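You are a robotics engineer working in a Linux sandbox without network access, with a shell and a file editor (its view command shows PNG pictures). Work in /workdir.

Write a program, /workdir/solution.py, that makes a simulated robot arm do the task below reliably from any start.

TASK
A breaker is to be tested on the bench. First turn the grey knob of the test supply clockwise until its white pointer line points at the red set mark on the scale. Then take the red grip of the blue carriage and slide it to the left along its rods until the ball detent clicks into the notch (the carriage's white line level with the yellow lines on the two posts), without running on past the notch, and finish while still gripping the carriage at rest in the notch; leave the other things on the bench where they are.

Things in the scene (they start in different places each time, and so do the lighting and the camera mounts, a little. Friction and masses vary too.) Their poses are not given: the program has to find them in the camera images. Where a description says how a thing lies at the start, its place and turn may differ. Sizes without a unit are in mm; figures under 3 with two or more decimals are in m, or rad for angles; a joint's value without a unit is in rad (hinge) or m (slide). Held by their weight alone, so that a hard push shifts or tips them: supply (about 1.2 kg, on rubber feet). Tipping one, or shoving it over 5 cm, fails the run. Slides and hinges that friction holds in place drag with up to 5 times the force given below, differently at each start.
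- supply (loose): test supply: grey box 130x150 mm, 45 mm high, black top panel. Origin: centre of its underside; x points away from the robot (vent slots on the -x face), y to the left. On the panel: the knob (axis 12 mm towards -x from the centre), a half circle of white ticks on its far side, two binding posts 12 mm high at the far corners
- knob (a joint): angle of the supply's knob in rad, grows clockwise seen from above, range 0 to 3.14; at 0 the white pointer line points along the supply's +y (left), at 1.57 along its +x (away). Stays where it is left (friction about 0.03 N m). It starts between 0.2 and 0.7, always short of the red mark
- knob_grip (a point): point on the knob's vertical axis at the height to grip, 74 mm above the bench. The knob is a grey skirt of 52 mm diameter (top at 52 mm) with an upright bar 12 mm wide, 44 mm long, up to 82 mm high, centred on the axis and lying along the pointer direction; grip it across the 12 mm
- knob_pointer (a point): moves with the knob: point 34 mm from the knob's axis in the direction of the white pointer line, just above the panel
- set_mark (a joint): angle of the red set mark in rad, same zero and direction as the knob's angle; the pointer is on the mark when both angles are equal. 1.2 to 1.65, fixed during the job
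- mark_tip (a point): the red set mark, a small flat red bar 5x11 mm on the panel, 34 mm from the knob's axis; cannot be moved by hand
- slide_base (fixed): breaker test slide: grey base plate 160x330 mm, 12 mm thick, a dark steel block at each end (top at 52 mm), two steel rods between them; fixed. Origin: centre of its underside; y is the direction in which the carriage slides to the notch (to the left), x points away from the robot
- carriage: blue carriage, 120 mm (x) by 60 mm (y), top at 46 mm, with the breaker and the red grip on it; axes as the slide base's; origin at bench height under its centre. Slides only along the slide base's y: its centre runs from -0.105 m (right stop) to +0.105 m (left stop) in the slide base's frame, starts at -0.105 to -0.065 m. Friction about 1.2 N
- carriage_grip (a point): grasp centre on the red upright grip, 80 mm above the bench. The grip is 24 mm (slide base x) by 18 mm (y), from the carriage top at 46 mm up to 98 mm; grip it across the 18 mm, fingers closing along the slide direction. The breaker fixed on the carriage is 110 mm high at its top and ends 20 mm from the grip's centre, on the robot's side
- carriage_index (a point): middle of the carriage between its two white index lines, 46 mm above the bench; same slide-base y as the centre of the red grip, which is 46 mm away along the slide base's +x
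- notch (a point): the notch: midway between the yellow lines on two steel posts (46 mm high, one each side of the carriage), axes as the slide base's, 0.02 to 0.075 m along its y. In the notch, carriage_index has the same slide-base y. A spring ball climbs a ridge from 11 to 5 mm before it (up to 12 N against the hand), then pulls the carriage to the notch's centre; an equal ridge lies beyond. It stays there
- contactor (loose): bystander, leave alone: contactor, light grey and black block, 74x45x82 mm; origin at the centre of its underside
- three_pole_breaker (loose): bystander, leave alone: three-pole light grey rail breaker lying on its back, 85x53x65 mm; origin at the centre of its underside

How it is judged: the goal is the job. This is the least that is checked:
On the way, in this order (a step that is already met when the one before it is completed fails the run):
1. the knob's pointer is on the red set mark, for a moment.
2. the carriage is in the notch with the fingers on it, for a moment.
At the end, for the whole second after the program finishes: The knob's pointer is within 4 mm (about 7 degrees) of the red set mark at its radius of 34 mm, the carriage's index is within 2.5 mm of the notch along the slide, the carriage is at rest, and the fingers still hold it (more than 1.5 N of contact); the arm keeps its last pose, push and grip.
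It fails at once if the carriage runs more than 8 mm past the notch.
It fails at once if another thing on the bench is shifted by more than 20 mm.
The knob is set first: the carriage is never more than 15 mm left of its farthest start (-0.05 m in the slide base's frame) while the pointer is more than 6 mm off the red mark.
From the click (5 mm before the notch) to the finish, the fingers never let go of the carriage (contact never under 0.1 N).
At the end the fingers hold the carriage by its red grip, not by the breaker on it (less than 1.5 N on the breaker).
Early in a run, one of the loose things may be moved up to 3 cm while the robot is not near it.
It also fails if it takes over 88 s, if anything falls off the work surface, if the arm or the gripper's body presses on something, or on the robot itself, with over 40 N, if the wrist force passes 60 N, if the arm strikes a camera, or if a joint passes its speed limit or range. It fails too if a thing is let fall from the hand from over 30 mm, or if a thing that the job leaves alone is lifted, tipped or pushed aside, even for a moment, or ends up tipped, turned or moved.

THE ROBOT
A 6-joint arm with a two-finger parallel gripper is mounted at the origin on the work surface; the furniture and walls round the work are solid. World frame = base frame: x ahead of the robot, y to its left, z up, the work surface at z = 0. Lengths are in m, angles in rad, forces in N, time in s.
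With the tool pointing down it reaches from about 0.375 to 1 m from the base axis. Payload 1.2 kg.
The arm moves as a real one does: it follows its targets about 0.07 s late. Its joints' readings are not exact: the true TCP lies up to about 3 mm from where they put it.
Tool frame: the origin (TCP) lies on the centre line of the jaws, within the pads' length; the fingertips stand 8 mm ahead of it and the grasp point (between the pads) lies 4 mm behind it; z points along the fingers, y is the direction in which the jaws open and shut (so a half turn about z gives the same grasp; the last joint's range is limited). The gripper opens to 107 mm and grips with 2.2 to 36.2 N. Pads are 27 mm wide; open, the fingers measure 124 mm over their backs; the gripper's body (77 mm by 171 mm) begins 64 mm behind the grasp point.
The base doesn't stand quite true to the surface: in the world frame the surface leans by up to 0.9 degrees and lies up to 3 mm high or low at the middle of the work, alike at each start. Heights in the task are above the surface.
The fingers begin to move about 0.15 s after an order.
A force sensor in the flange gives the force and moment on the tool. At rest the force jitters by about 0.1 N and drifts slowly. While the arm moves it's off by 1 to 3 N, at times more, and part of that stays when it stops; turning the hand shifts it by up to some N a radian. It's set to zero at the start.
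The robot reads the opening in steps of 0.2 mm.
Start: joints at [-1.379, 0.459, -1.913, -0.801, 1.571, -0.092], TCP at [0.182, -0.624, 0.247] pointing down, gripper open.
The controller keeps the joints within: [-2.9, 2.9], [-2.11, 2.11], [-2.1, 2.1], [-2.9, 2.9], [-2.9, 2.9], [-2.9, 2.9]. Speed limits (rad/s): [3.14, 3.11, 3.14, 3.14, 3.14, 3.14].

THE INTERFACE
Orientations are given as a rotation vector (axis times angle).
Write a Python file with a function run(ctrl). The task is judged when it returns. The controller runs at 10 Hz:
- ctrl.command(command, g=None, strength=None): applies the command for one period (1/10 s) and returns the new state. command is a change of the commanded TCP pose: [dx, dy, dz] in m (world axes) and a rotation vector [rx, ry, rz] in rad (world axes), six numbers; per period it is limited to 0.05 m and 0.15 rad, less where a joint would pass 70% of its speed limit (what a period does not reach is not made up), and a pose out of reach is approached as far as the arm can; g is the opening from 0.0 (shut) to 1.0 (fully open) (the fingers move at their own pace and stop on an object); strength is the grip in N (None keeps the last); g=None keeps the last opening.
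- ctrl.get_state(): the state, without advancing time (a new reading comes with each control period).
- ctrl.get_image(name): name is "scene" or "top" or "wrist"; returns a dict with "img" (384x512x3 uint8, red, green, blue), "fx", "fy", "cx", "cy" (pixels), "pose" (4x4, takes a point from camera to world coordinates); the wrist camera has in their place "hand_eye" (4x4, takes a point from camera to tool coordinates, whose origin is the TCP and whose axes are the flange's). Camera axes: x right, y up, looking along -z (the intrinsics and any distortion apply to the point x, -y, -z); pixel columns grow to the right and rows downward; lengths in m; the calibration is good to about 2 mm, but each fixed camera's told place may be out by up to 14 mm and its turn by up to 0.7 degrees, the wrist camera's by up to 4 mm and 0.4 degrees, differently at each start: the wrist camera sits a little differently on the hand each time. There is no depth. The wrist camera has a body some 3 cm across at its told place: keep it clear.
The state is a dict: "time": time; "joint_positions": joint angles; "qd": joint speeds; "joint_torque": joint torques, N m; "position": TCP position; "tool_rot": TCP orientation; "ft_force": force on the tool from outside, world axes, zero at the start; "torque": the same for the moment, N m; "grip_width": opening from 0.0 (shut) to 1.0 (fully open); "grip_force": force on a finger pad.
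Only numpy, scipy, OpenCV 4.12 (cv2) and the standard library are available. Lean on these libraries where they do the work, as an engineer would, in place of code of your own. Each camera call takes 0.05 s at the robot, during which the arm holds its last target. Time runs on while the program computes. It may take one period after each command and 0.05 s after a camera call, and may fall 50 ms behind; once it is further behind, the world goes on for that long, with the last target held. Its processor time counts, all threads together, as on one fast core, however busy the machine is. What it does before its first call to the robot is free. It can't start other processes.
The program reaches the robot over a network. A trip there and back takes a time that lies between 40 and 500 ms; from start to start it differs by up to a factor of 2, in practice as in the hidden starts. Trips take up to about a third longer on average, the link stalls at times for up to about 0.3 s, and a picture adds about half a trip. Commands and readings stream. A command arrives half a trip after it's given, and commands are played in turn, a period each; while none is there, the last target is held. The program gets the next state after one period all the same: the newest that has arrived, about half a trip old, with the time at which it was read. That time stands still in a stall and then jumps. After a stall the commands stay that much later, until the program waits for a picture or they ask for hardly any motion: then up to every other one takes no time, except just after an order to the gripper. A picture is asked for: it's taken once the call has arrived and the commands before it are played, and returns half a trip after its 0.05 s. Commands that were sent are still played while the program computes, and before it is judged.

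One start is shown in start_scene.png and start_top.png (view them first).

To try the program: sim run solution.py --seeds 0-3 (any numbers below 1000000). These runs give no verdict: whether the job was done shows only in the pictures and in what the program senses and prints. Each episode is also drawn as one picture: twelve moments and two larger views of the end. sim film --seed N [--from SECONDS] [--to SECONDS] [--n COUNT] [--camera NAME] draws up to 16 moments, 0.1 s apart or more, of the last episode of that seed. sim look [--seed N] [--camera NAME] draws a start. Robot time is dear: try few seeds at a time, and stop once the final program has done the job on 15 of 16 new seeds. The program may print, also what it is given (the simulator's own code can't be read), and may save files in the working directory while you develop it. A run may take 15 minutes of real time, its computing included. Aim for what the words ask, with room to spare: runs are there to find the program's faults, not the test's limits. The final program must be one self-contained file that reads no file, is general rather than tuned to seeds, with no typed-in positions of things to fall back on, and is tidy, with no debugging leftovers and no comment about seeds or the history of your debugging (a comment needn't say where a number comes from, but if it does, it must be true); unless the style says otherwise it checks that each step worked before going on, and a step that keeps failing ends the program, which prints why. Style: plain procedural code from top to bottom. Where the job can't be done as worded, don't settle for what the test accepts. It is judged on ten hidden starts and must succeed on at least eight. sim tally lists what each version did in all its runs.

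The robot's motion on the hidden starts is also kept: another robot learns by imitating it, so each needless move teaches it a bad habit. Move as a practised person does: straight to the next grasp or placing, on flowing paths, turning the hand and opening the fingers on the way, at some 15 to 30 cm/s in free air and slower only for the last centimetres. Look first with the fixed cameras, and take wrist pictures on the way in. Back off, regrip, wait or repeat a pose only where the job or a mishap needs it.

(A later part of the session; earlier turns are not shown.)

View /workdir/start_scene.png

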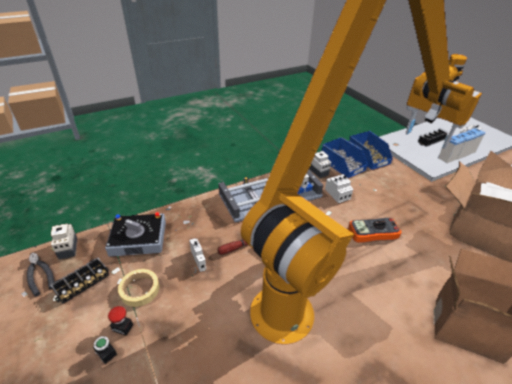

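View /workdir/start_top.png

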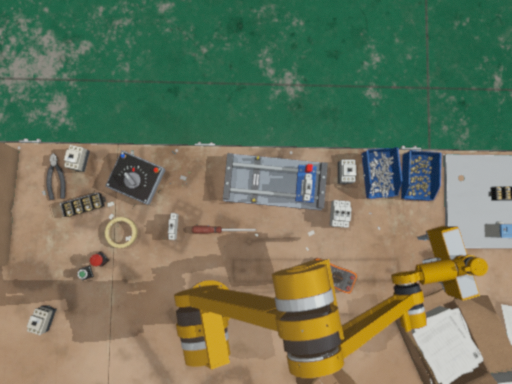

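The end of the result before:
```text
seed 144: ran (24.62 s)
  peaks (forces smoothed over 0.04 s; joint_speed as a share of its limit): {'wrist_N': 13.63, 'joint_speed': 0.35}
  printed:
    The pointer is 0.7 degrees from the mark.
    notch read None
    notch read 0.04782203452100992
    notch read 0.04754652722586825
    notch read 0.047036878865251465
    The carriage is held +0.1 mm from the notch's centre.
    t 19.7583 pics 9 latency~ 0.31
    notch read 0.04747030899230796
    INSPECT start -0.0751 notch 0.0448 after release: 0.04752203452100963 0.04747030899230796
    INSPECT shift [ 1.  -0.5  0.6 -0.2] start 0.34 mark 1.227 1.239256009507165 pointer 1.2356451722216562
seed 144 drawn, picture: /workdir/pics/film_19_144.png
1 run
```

```bash
cd /workdir; grep -n DEV solution.py; sed -n '1,62p;/^def survey/,$p' solution.py; sim run solution.py --seeds 2000-2007
```

```text
"""Set the test supply's knob to the red mark, then slide the carriage into its notch.

The top camera finds both things roughly; one wrist picture on the way in to each
gives its exact place. The place of a thing is (x, y, z, yaw) in the world frame.
"""
import cv2
import numpy as np
from scipy.ndimage import map_coordinates
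from scipy.optimize import least_squares
from scipy.spatial import cKDTree
from scipy.spatial.transform import Rotation, Slerp

# The robot
PERIOD = 0.1
FULL_OPENING = 0.107
GRASP_BEHIND_TCP = 0.004
ARM_SIDE_OFFSET = 0.060     # of the wrist from the plane through the base axis
TOOL_LENGTH = 0.2098        # from the axis of joint 5 to the TCP
TOOL_AT_ZERO = Rotation.from_matrix([[0, -1, 0], [0, 0, -1], [1, 0, 0]])
# Middles of the open pads' outlines as the wrist camera sees them, in the tool frame
PAD_MIDDLES = np.array([[-0.0010, -0.0557, -0.0185], [-0.0010, 0.0565, -0.0185]])

# Motion
SPEED = 0.28
TURN_SPEED = 1.35
SLIDE_SPEED = 0.15
CLICK_SPEED = 0.03
APPROACH_OPENING = 0.042
STRENGTH = 28.0
FORCE_LIMIT = 40.0
KNOB_LOOK_HEIGHT = 0.185
SLIDE_LOOK_HEIGHT = 0.20
KNOB_TOLERANCE = 0.04
NOTCH_TOLERANCE = 0.0012
TRIES = 3

# The supply, with the origin on the bench under the knob's axis
PANEL_HEIGHT = 0.046
TICK_ANGLES = np.linspace(0, np.pi, 13)
TICK_RADII = np.where(np.arange(13) % 3, 0.043, 0.045)
PANEL_DOTS = np.array(
    [[r * np.sin(a), r * np.cos(a), PANEL_HEIGHT] for r, a in zip(TICK_RADII, TICK_ANGLES)]
    + [[x, y, PANEL_HEIGHT] for x in (-0.044, 0.068) for y in (-0.066, 0.066)])
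POST_HEIGHT, POST_SPACING, POSTS_AHEAD = 0.057, 0.116, 0.061
BAR_TOP, BAR_WIDTH, BAR_GRASP_HEIGHT = 0.082, 0.012, 0.074
MIDDLE_START_ANGLE = 0.45

# The slide, in its base's frame
BLOCK_SCREWS = np.array([[x, y, 0.054] for x in (-0.025, 0.025) for y in (-0.155, 0.155)])
CARRIAGE_TOP, CARRIAGE_WIDTH = 0.046, 0.060
NOTCH_POST_X = 0.071
GRIP_X, GRIP_WIDTH, GRIP_HEIGHT = 0.046, 0.018, 0.080
BREAKER_MARGIN = 0.002      # the fingers hold the grip this far off centre, away from the breaker
MIDDLE_START_Y = -0.085


class StepFailed(Exception):
    """A step did not work, and the job cannot go on."""


# ---------------------------------------------------------------- geometry

def survey(ctrl):
    """Rough places of the supply and the carriage's grip."""
    for _ in range(TRIES):
        view = ctrl.get_image("top")
        supply, grip = spot_supply(view), spot_grip(view)
        if supply is not None and grip is not None:
            return supply, grip
    raise StepFailed("the top camera does not show the " + ("supply" if supply is None else "carriage"))


def pointing(supply, angle):
    """World yaw of a knob angle."""
    return supply[3] + np.pi / 2 - angle


def go_to_supply(ctrl, hand, supply):
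    """Go above the knob; returns the supply's place and the pointer's and mark's angles."""
    above = to_world(supply, [0, 0, KNOB_LOOK_HEIGHT])
    swing_in(ctrl, hand, above, pointing(supply, MIDDLE_START_ANGLE))
    view = look(ctrl, hand)
    state = view["state"]
    if state["joint_positions"][4] > 0 or np.linalg.norm(state["position"] - above) > 0.05:
        raise StepFailed("the arm did not get above the supply")
    hand.update(point=state["position"], turn=Rotation.from_rotvec(state["tool_rot"]))
    for attempt in range(TRIES):
        if attempt:
            above = to_world(supply, [0.015 * attempt, 0, KNOB_LOOK_HEIGHT + 0.015 * attempt])
            glide(ctrl, hand, [above], facing(pointing(supply, MIDDLE_START_ANGLE)))
            view = look(ctrl, hand)
        place = fit_dots(view, PANEL_DOTS, supply, 0.13, 0.002, 10)
        if place is not None:
            supply = place
            pointer = read_pointer(view, supply, np.arange(0.0, 0.9, 0.01))
            mark = read_mark(view, supply)
            if pointer is not None and mark is not None:
                return supply, pointer, mark
    raise StepFailed("the wrist camera does not show the knob and its mark")


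def set_knob(ctrl, hand, supply, pointer, mark):
    axis = to_world(supply, [0, 0, BAR_GRASP_HEIGHT - GRASP_BEHIND_TCP])
    descend(ctrl, hand, axis, facing(pointing(supply, pointer)))
    grasp(ctrl, BAR_WIDTH, "the knob")
    for _ in range(TRIES):
        glide(ctrl, hand, [axis], facing(pointing(supply, mark)), ramp=0.3)
        # The bar lies flat between the pads, so the pointer points where the hand faces.
        # The picture tells whether the supply has turned along with it.
        view = look(ctrl, hand)
        if not holds(view["state"], BAR_WIDTH):
            raise StepFailed("the knob slipped in the fingers")
        place = fit_dots(view, PANEL_DOTS, supply, 0.01, 0.002, 7)
        supply = supply if place is None else place
        miss = facing(pointing(supply, mark)) * Rotation.from_rotvec(view["state"]["tool_rot"]).inv()
        if miss.magnitude() < KNOB_TOLERANCE:
            print(f"The pointer is {np.degrees(miss.magnitude()):.1f} degrees from the mark.")
            release(ctrl, BAR_WIDTH)
            return
    raise StepFailed("the pointer does not come to the mark")


def go_to_slide(ctrl, hand, grip):
    """Go above the slide; returns its place and the carriage's and notch's y on it."""
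    above = to_world(grip, [0.01, 0.07, SLIDE_LOOK_HEIGHT])
    lifted = np.r_[hand["point"][:2], SLIDE_LOOK_HEIGHT]
    glide(ctrl, hand, [lifted, lifted, above], facing(grip[3]), turning=(0.2, 1.0), ramp=0.5)
    for attempt in range(TRIES):
        if attempt:
            above = to_world(grip, [0.01, 0.07 - 0.015 * attempt, SLIDE_LOOK_HEIGHT + 0.025 * attempt])
            glide(ctrl, hand, [above], facing(grip[3]))
        view = look(ctrl, hand)
        seen = spot_grip(view)
        if seen is None:
            continue
        grip = np.r_[seen[:3], grip[3]]
        guess = np.r_[to_world(grip, [-GRIP_X, -MIDDLE_START_Y, 0]), grip[3]]
        slide = fit_dots(view, BLOCK_SCREWS, guess, 0.035, 0.005, 3)
        if slide is not None:
            notch = read_notch(view, slide, NOTCH_POST_X, np.arange(0.01, 0.085, 0.0002))
            if notch is not None:
                return slide, to_local(slide, grip[:3])[1], notch
    raise StepFailed("the wrist camera does not show the carriage and the notch")


def grip_point(slide, y):
    """Where the TCP holds the carriage when that is at y on the slide."""
    return to_world(slide, [GRIP_X + BREAKER_MARGIN, y, GRIP_HEIGHT - GRASP_BEHIND_TCP])


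def push(ctrl, hand, goal):
    """Move straight to the goal, slowly over the detent's ridge at the end."""
    points = np.linspace(hand["point"], goal, 101)
    turns = Rotation.concatenate([hand["turn"]] * len(points))
    speeds = np.interp(np.linalg.norm(goal - points[1:], axis=1), [0.012, 0.04], [CLICK_SPEED, SLIDE_SPEED])
    follow(ctrl, hand, points, turns, durations(points, turns, speeds), 0.3)


def slide_to_notch(ctrl, hand, slide, start, notch):
    descend(ctrl, hand, grip_point(slide, start), facing(slide[3]))
    grasp(ctrl, GRIP_WIDTH, "the carriage's grip")
    goal = notch
    for _ in range(TRIES):
        push(ctrl, hand, grip_point(slide, goal))
        view = look(ctrl, hand)
        if not holds(view["state"], GRIP_WIDTH):
            raise StepFailed("the carriage's grip slipped from the fingers")
        carriage = read_carriage(view, slide, notch)
        line = read_notch(view, slide, -NOTCH_POST_X, notch + np.arange(-0.005, 0.005, 0.0002))
        if carriage is None or line is None:
            raise StepFailed("the wrist camera does not confirm that the carriage is in the notch")
        if abs(line - carriage) < NOTCH_TOLERANCE:
            print(f"The carriage is held {1000 * (carriage - line):+.1f} mm from the notch's centre.")
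            return
        goal += np.clip(line - carriage, -0.003, 0.003)
    raise StepFailed("the carriage does not settle in the notch")


def run(ctrl):
    state = ctrl.get_state()
    hand = {"point": state["position"], "turn": Rotation.from_rotvec(state["tool_rot"])}
    try:
        supply, grip = survey(ctrl)
        hand["hand_eye"] = calibrate_wrist_camera(ctrl.get_image("wrist"))
        set_knob(ctrl, hand, *go_to_supply(ctrl, hand, supply))
        slide_to_notch(ctrl, hand, *go_to_slide(ctrl, hand, grip))
    except StepFailed as reason:
        print(f"Stopped: {reason}.")
seed 2000: ran (18.42 s)
  peaks (forces smoothed over 0.04 s; joint_speed as a share of its limit): {'wrist_N': 12.37, 'joint_speed': 0.32}
  printed:
    The pointer is 0.7 degrees from the mark.
    The carriage is held +0.2 mm from the notch's centre.
seed 2001: ran (18.46 s)
  peaks (forces smoothed over 0.04 s; joint_speed as a share of its limit): {'wrist_N': 12.94, 'joint_speed': 0.38}
  printed:
    The pointer is 0.7 degrees from the mark.
    The carriage is held -0.1 mm from the notch's centre.
seed 2002: ran (16.91 s)
  peaks (forces smoothed over 0.04 s; joint_speed as a share of its limit): {'wrist_N': 12.48, 'joint_speed': 0.39}
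  printed:
    The pointer is 0.7 degrees from the mark.
    The carriage is held -0.2 mm from the notch's centre.
seed 2003: ran (17.19 s)
  peaks (forces smoothed over 0.04 s; joint_speed as a share of its limit): {'wrist_N': 12.52, 'joint_speed': 0.31}
  printed:
    The pointer is 0.4 degrees from the mark.
    The carriage is held -0.5 mm from the notch's centre.
seed 2004: ran (18.21 s)
  peaks (forces smoothed over 0.04 s; joint_speed as a share of its limit): {'wrist_N': 12.41, 'joint_speed': 0.41}
  printed:
    The pointer is 0.6 degrees from the mark.
    The carriage is held -0.2 mm from the notch's centre.
seed 2005: ran (18.12 s)
  peaks (forces smoothed over 0.04 s; joint_speed as a share of its limit): {'wrist_N': 12.32, 'joint_speed': 0.4}
  printed:
    The pointer is 0.6 degrees from the mark.
    The carriage is held +0.1 mm from the notch's centre.
seed 2006: ran (17.55 s)
  peaks (forces smoothed over 0.04 s; joint_speed as a share of its limit): {'wrist_N': 10.69, 'joint_speed': 0.42}
  printed:
    The pointer is 0.6 degrees from the mark.
    The carriage is held -0.3 mm from the notch's centre.
seed 2007: ran (17.18 s)
  peaks (forces smoothed over 0.04 s; joint_speed as a share of its limit): {'wrist_N': 12.27, 'joint_speed': 0.36}
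  printed:
    The pointer is 1.0 degrees from the mark.
    The carriage is held +0.1 mm from the notch's centre.
seed 2000 drawn, picture: /workdir/pics/film_27_2000.png
seed 2001 drawn, picture: /workdir/pics/film_27_2001.png
seed 2002 drawn, picture: /workdir/pics/film_27_2002.png
seed 2003 drawn, picture: /workdir/pics/film_27_2003.png
seed 2004 drawn, picture: /workdir/pics/film_27_2004.png
seed 2005 drawn, picture: /workdir/pics/film_27_2005.png
seed 2006 drawn, picture: /workdir/pics/film_27_2006.png
seed 2007 drawn, picture: /workdir/pics/film_27_2007.png
8 run
```

```bash
cd /workdir; sim run solution.py --seeds 2008-2015 | grep -v drawn; python3 -c "
import cv2,numpy as np,glob
F=sorted(glob.glob('pics/film_*_20[01]?.png'),key=lambda f:f[-8:]); T=[]
for f in F:
    im=cv2.imread(f)[675:]
    T.append(np.hstack([im[:360,220:420],cv2.resize(im[150:270,120:260],None,fx=2,fy=2,interpolation=cv2.INTER_CUBIC)[np.minimum(np.arange(360),239)]]))
print(len(T)); cv2.imwrite('d/m.png',np.vstack([np.hstack(T[i:i+4]) for i in range(0,16,4)]))
"; cp pics/film_*_2012.png d/z.png
```

View /workdir/d/m.png

View /workdir/d/z.png

```text
seed 2008: ran (18.23 s)
  peaks (forces smoothed over 0.04 s; joint_speed as a share of its limit): {'wrist_N': 12.25, 'joint_speed': 0.39}
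  printed:
    The pointer is 0.7 degrees from the mark.
    The carriage is held +0.2 mm from the notch's centre.
seed 2009: ran (18.32 s)
  peaks (forces smoothed over 0.04 s; joint_speed as a share of its limit): {'wrist_N': 11.15, 'joint_speed': 0.36}
  printed:
    The pointer is 0.9 degrees from the mark.
    The carriage is held +0.2 mm from the notch's centre.
seed 2010: ran (18.41 s)
  peaks (forces smoothed over 0.04 s; joint_speed as a share of its limit): {'wrist_N': 12.94, 'joint_speed': 0.43}
  printed:
    The pointer is 0.7 degrees from the mark.
    The carriage is held -0.4 mm from the notch's centre.
seed 2011: ran (17.49 s)
  peaks (forces smoothed over 0.04 s; joint_speed as a share of its limit): {'wrist_N': 12.23, 'joint_speed': 0.34}
  printed:
    The pointer is 0.6 degrees from the mark.
    The carriage is held +0.1 mm from the notch's centre.
seed 2012: ran (17.98 s)
  peaks (forces smoothed over 0.04 s; joint_speed as a share of its limit): {'wrist_N': 13.14, 'joint_speed': 0.38}
  printed:
    The pointer is 0.7 degrees from the mark.
    The carriage is held -1.0 mm from the notch's centre.
seed 2013: ran (17.93 s)
  peaks (forces smoothed over 0.04 s; joint_speed as a share of its limit): {'wrist_N': 13.58, 'joint_speed': 0.33}
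  printed:
    The pointer is 0.7 degrees from the mark.
    The carriage is held +0.0 mm from the notch's centre.
seed 2014: ran (18.26 s)
  peaks (forces smoothed over 0.04 s; joint_speed as a share of its limit): {'wrist_N': 13.07, 'joint_speed': 0.42}
  printed:
    The pointer is 0.6 degrees from the mark.
    The carriage is held -0.1 mm from the notch's centre.
seed 2015: ran (18.51 s)
  peaks (forces smoothed over 0.04 s; joint_speed as a share of its limit): {'wrist_N': 13.15, 'joint_speed': 0.4}
  printed:
    The pointer is 0.5 degrees from the mark.
    The carriage is held -0.1 mm from the notch's centre.
8 run
16
```

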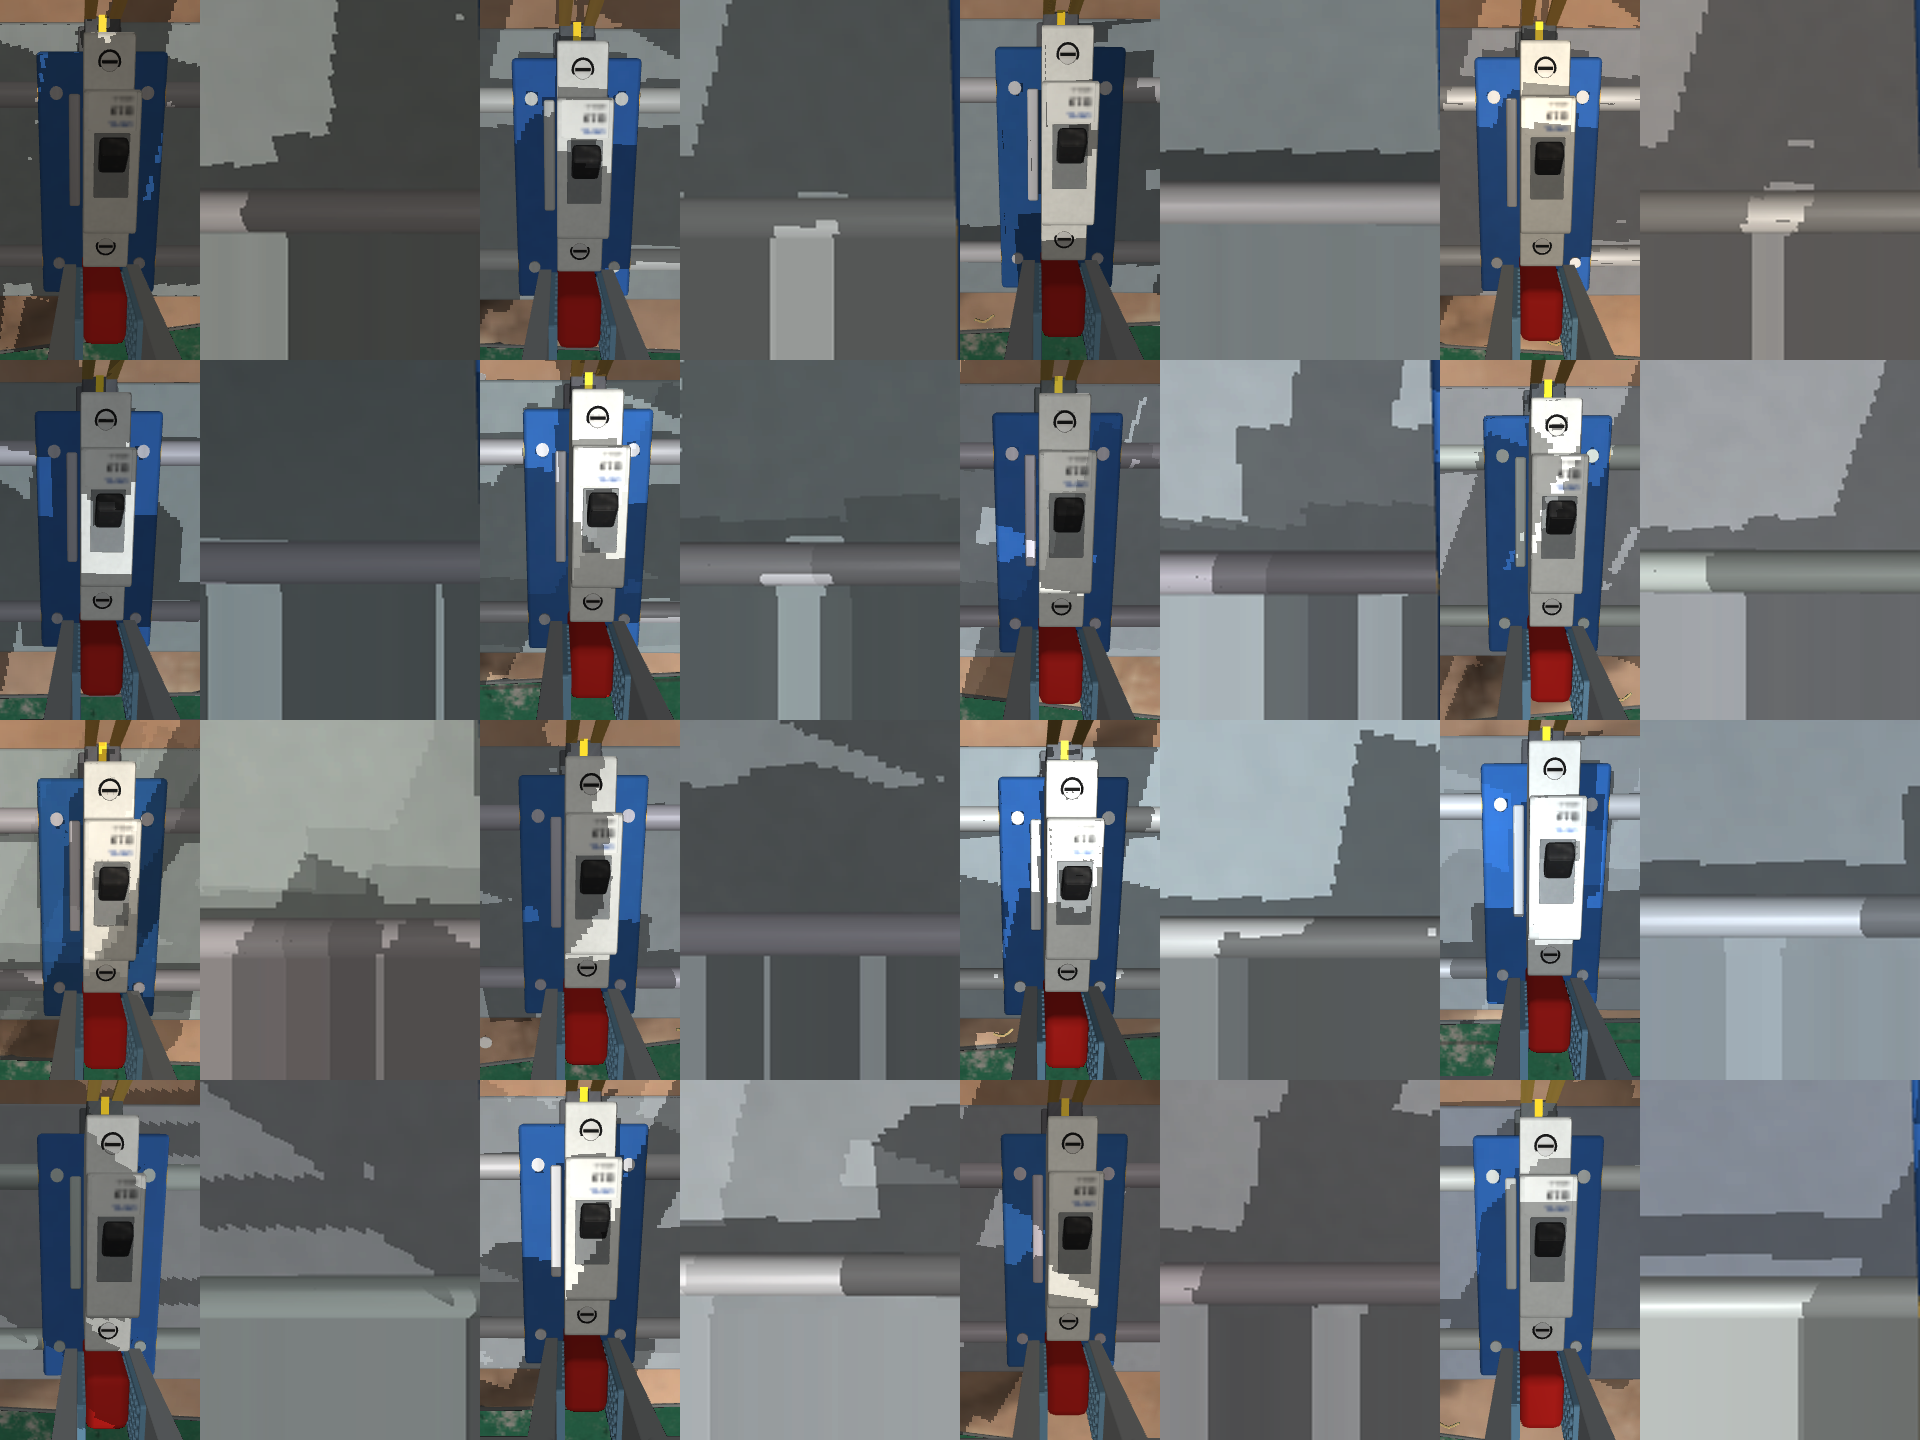

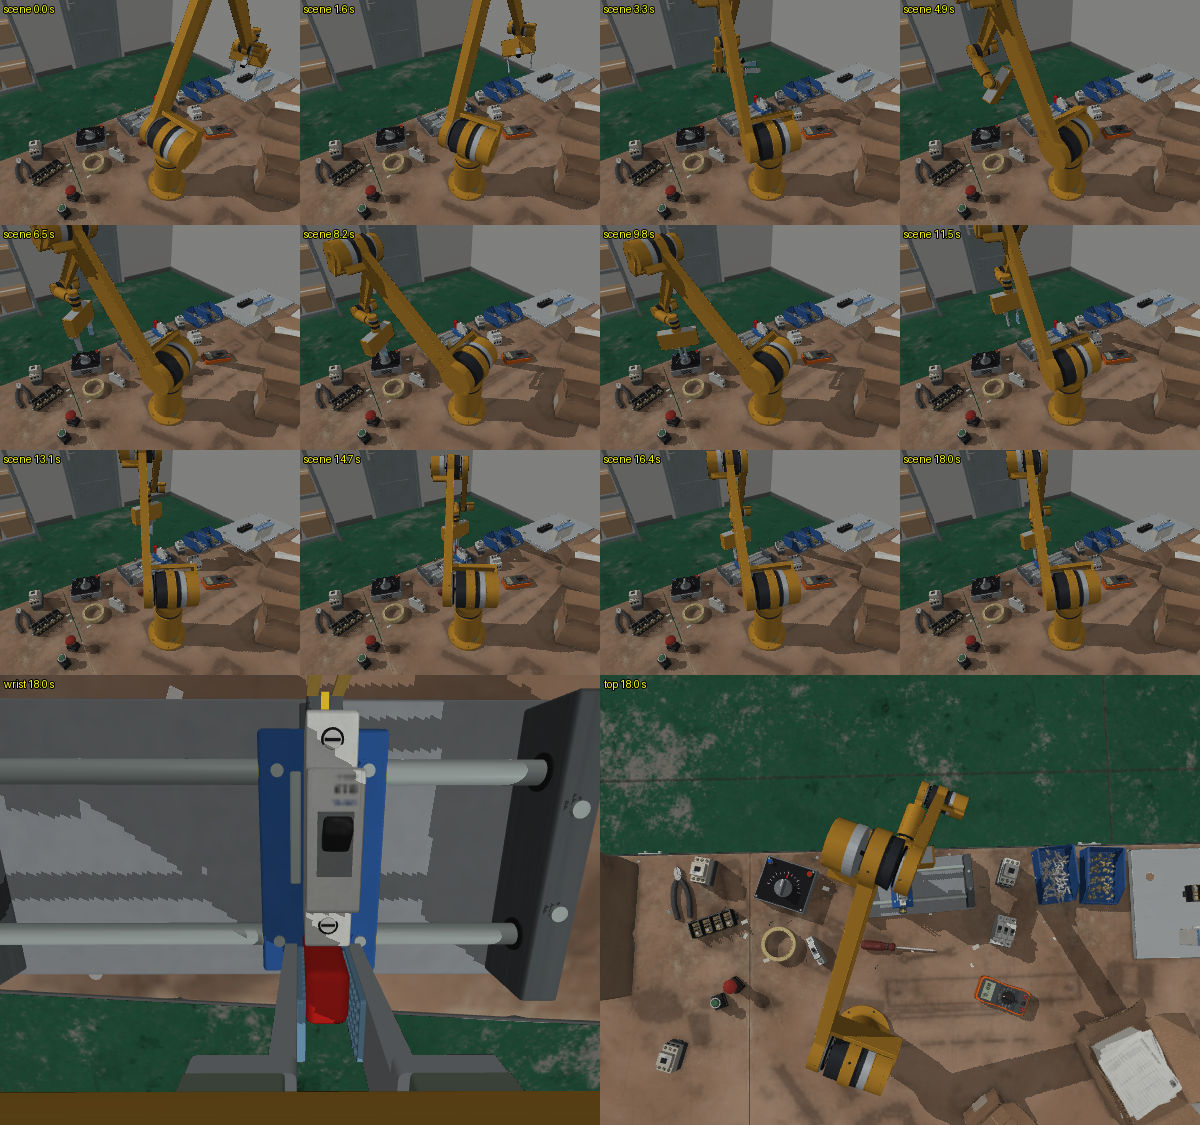

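```bash
cd /workdir; python3 -c "
import cv2,numpy as np,glob
F=sorted(glob.glob('pics/film_*_20[01]?.png'),key=lambda f:f[-8:])
T=[cv2.resize(cv2.imread(f)[835:945,730:850],None,fx=3.5,fy=3.5,interpolation=cv2.INTER_CUBIC) for f in F]
cv2.imwrite('d/m.png',np.vstack([np.hstack(T[i:i+4]) for i in range(0,16,4)]))
"; sim tally; mkdir -p dev && mv an*.py ba*.py cap*.py kin.py off.py show.py dev.py *.txt dev/; ls
```

View /workdir/d/m.png

```text
version 1, cap.py: 2 runs, on seeds 0-1; peak wrist force 0 N, highest fall 0 mm, largest shift of a thing to be left alone 0 mm
version 2, cap2.py: 3 runs, on seeds 0-2; peak wrist force 3 N, highest fall 0 mm, largest shift of a thing to be left alone 0 mm
version 3, cap3.py: 3 runs, on seeds 0-2; peak wrist force 1 N, highest fall 0 mm, largest shift of a thing to be left alone 0 mm
version 4, cap4.py: 3 runs, on seeds 3-5; peak wrist force 2 N, highest fall 0 mm, largest shift of a thing to be left alone 0 mm
version 5, dev.py: 2 runs, on seeds 0-1; peak wrist force 13 N, highest fall 0 mm, largest shift of a thing to be left alone 0 mm
version 6, dev.py: 4 runs, on seeds 100,119,123,141; peak wrist force 14 N, highest fall 0 mm, largest shift of a thing to be left alone 0 mm
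version 7, dev.py: 1 runs, on seeds 144; peak wrist force 1 N, highest fall 0 mm, largest shift of a thing to be left alone 0 mm
version 8, dev.py: 1 runs, on seeds 144; peak wrist force 14 N, highest fall 0 mm, largest shift of a thing to be left alone 0 mm
version 9, solution.py as it stands: 16 runs, on seeds 2000-2015; peak wrist force 14 N, highest fall 0 mm, largest shift of a thing to be left alone 0 mm
d
dev
pics
solution.py
start_scene.png
start_top.png
```

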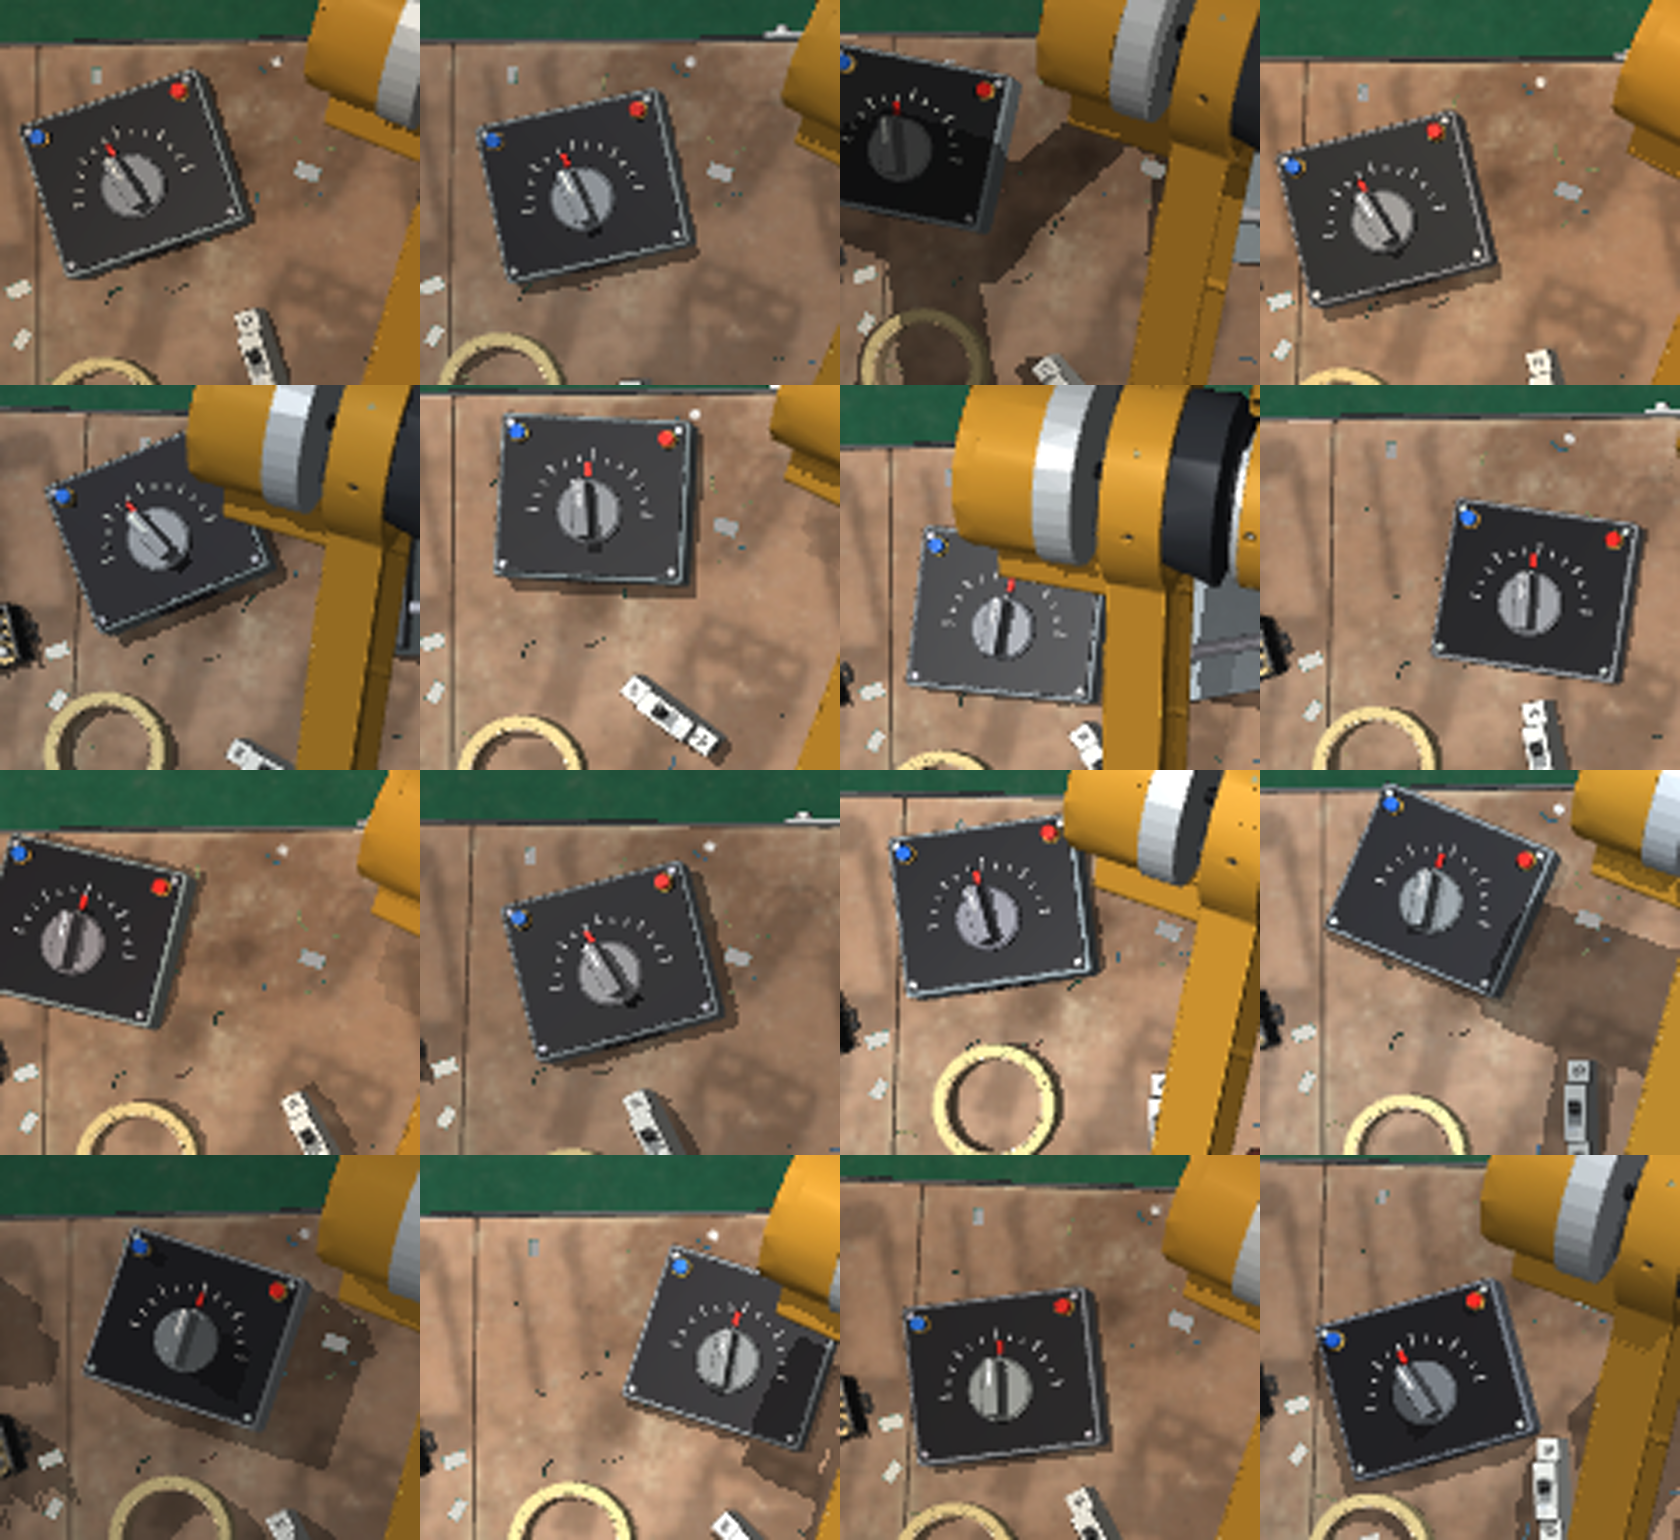

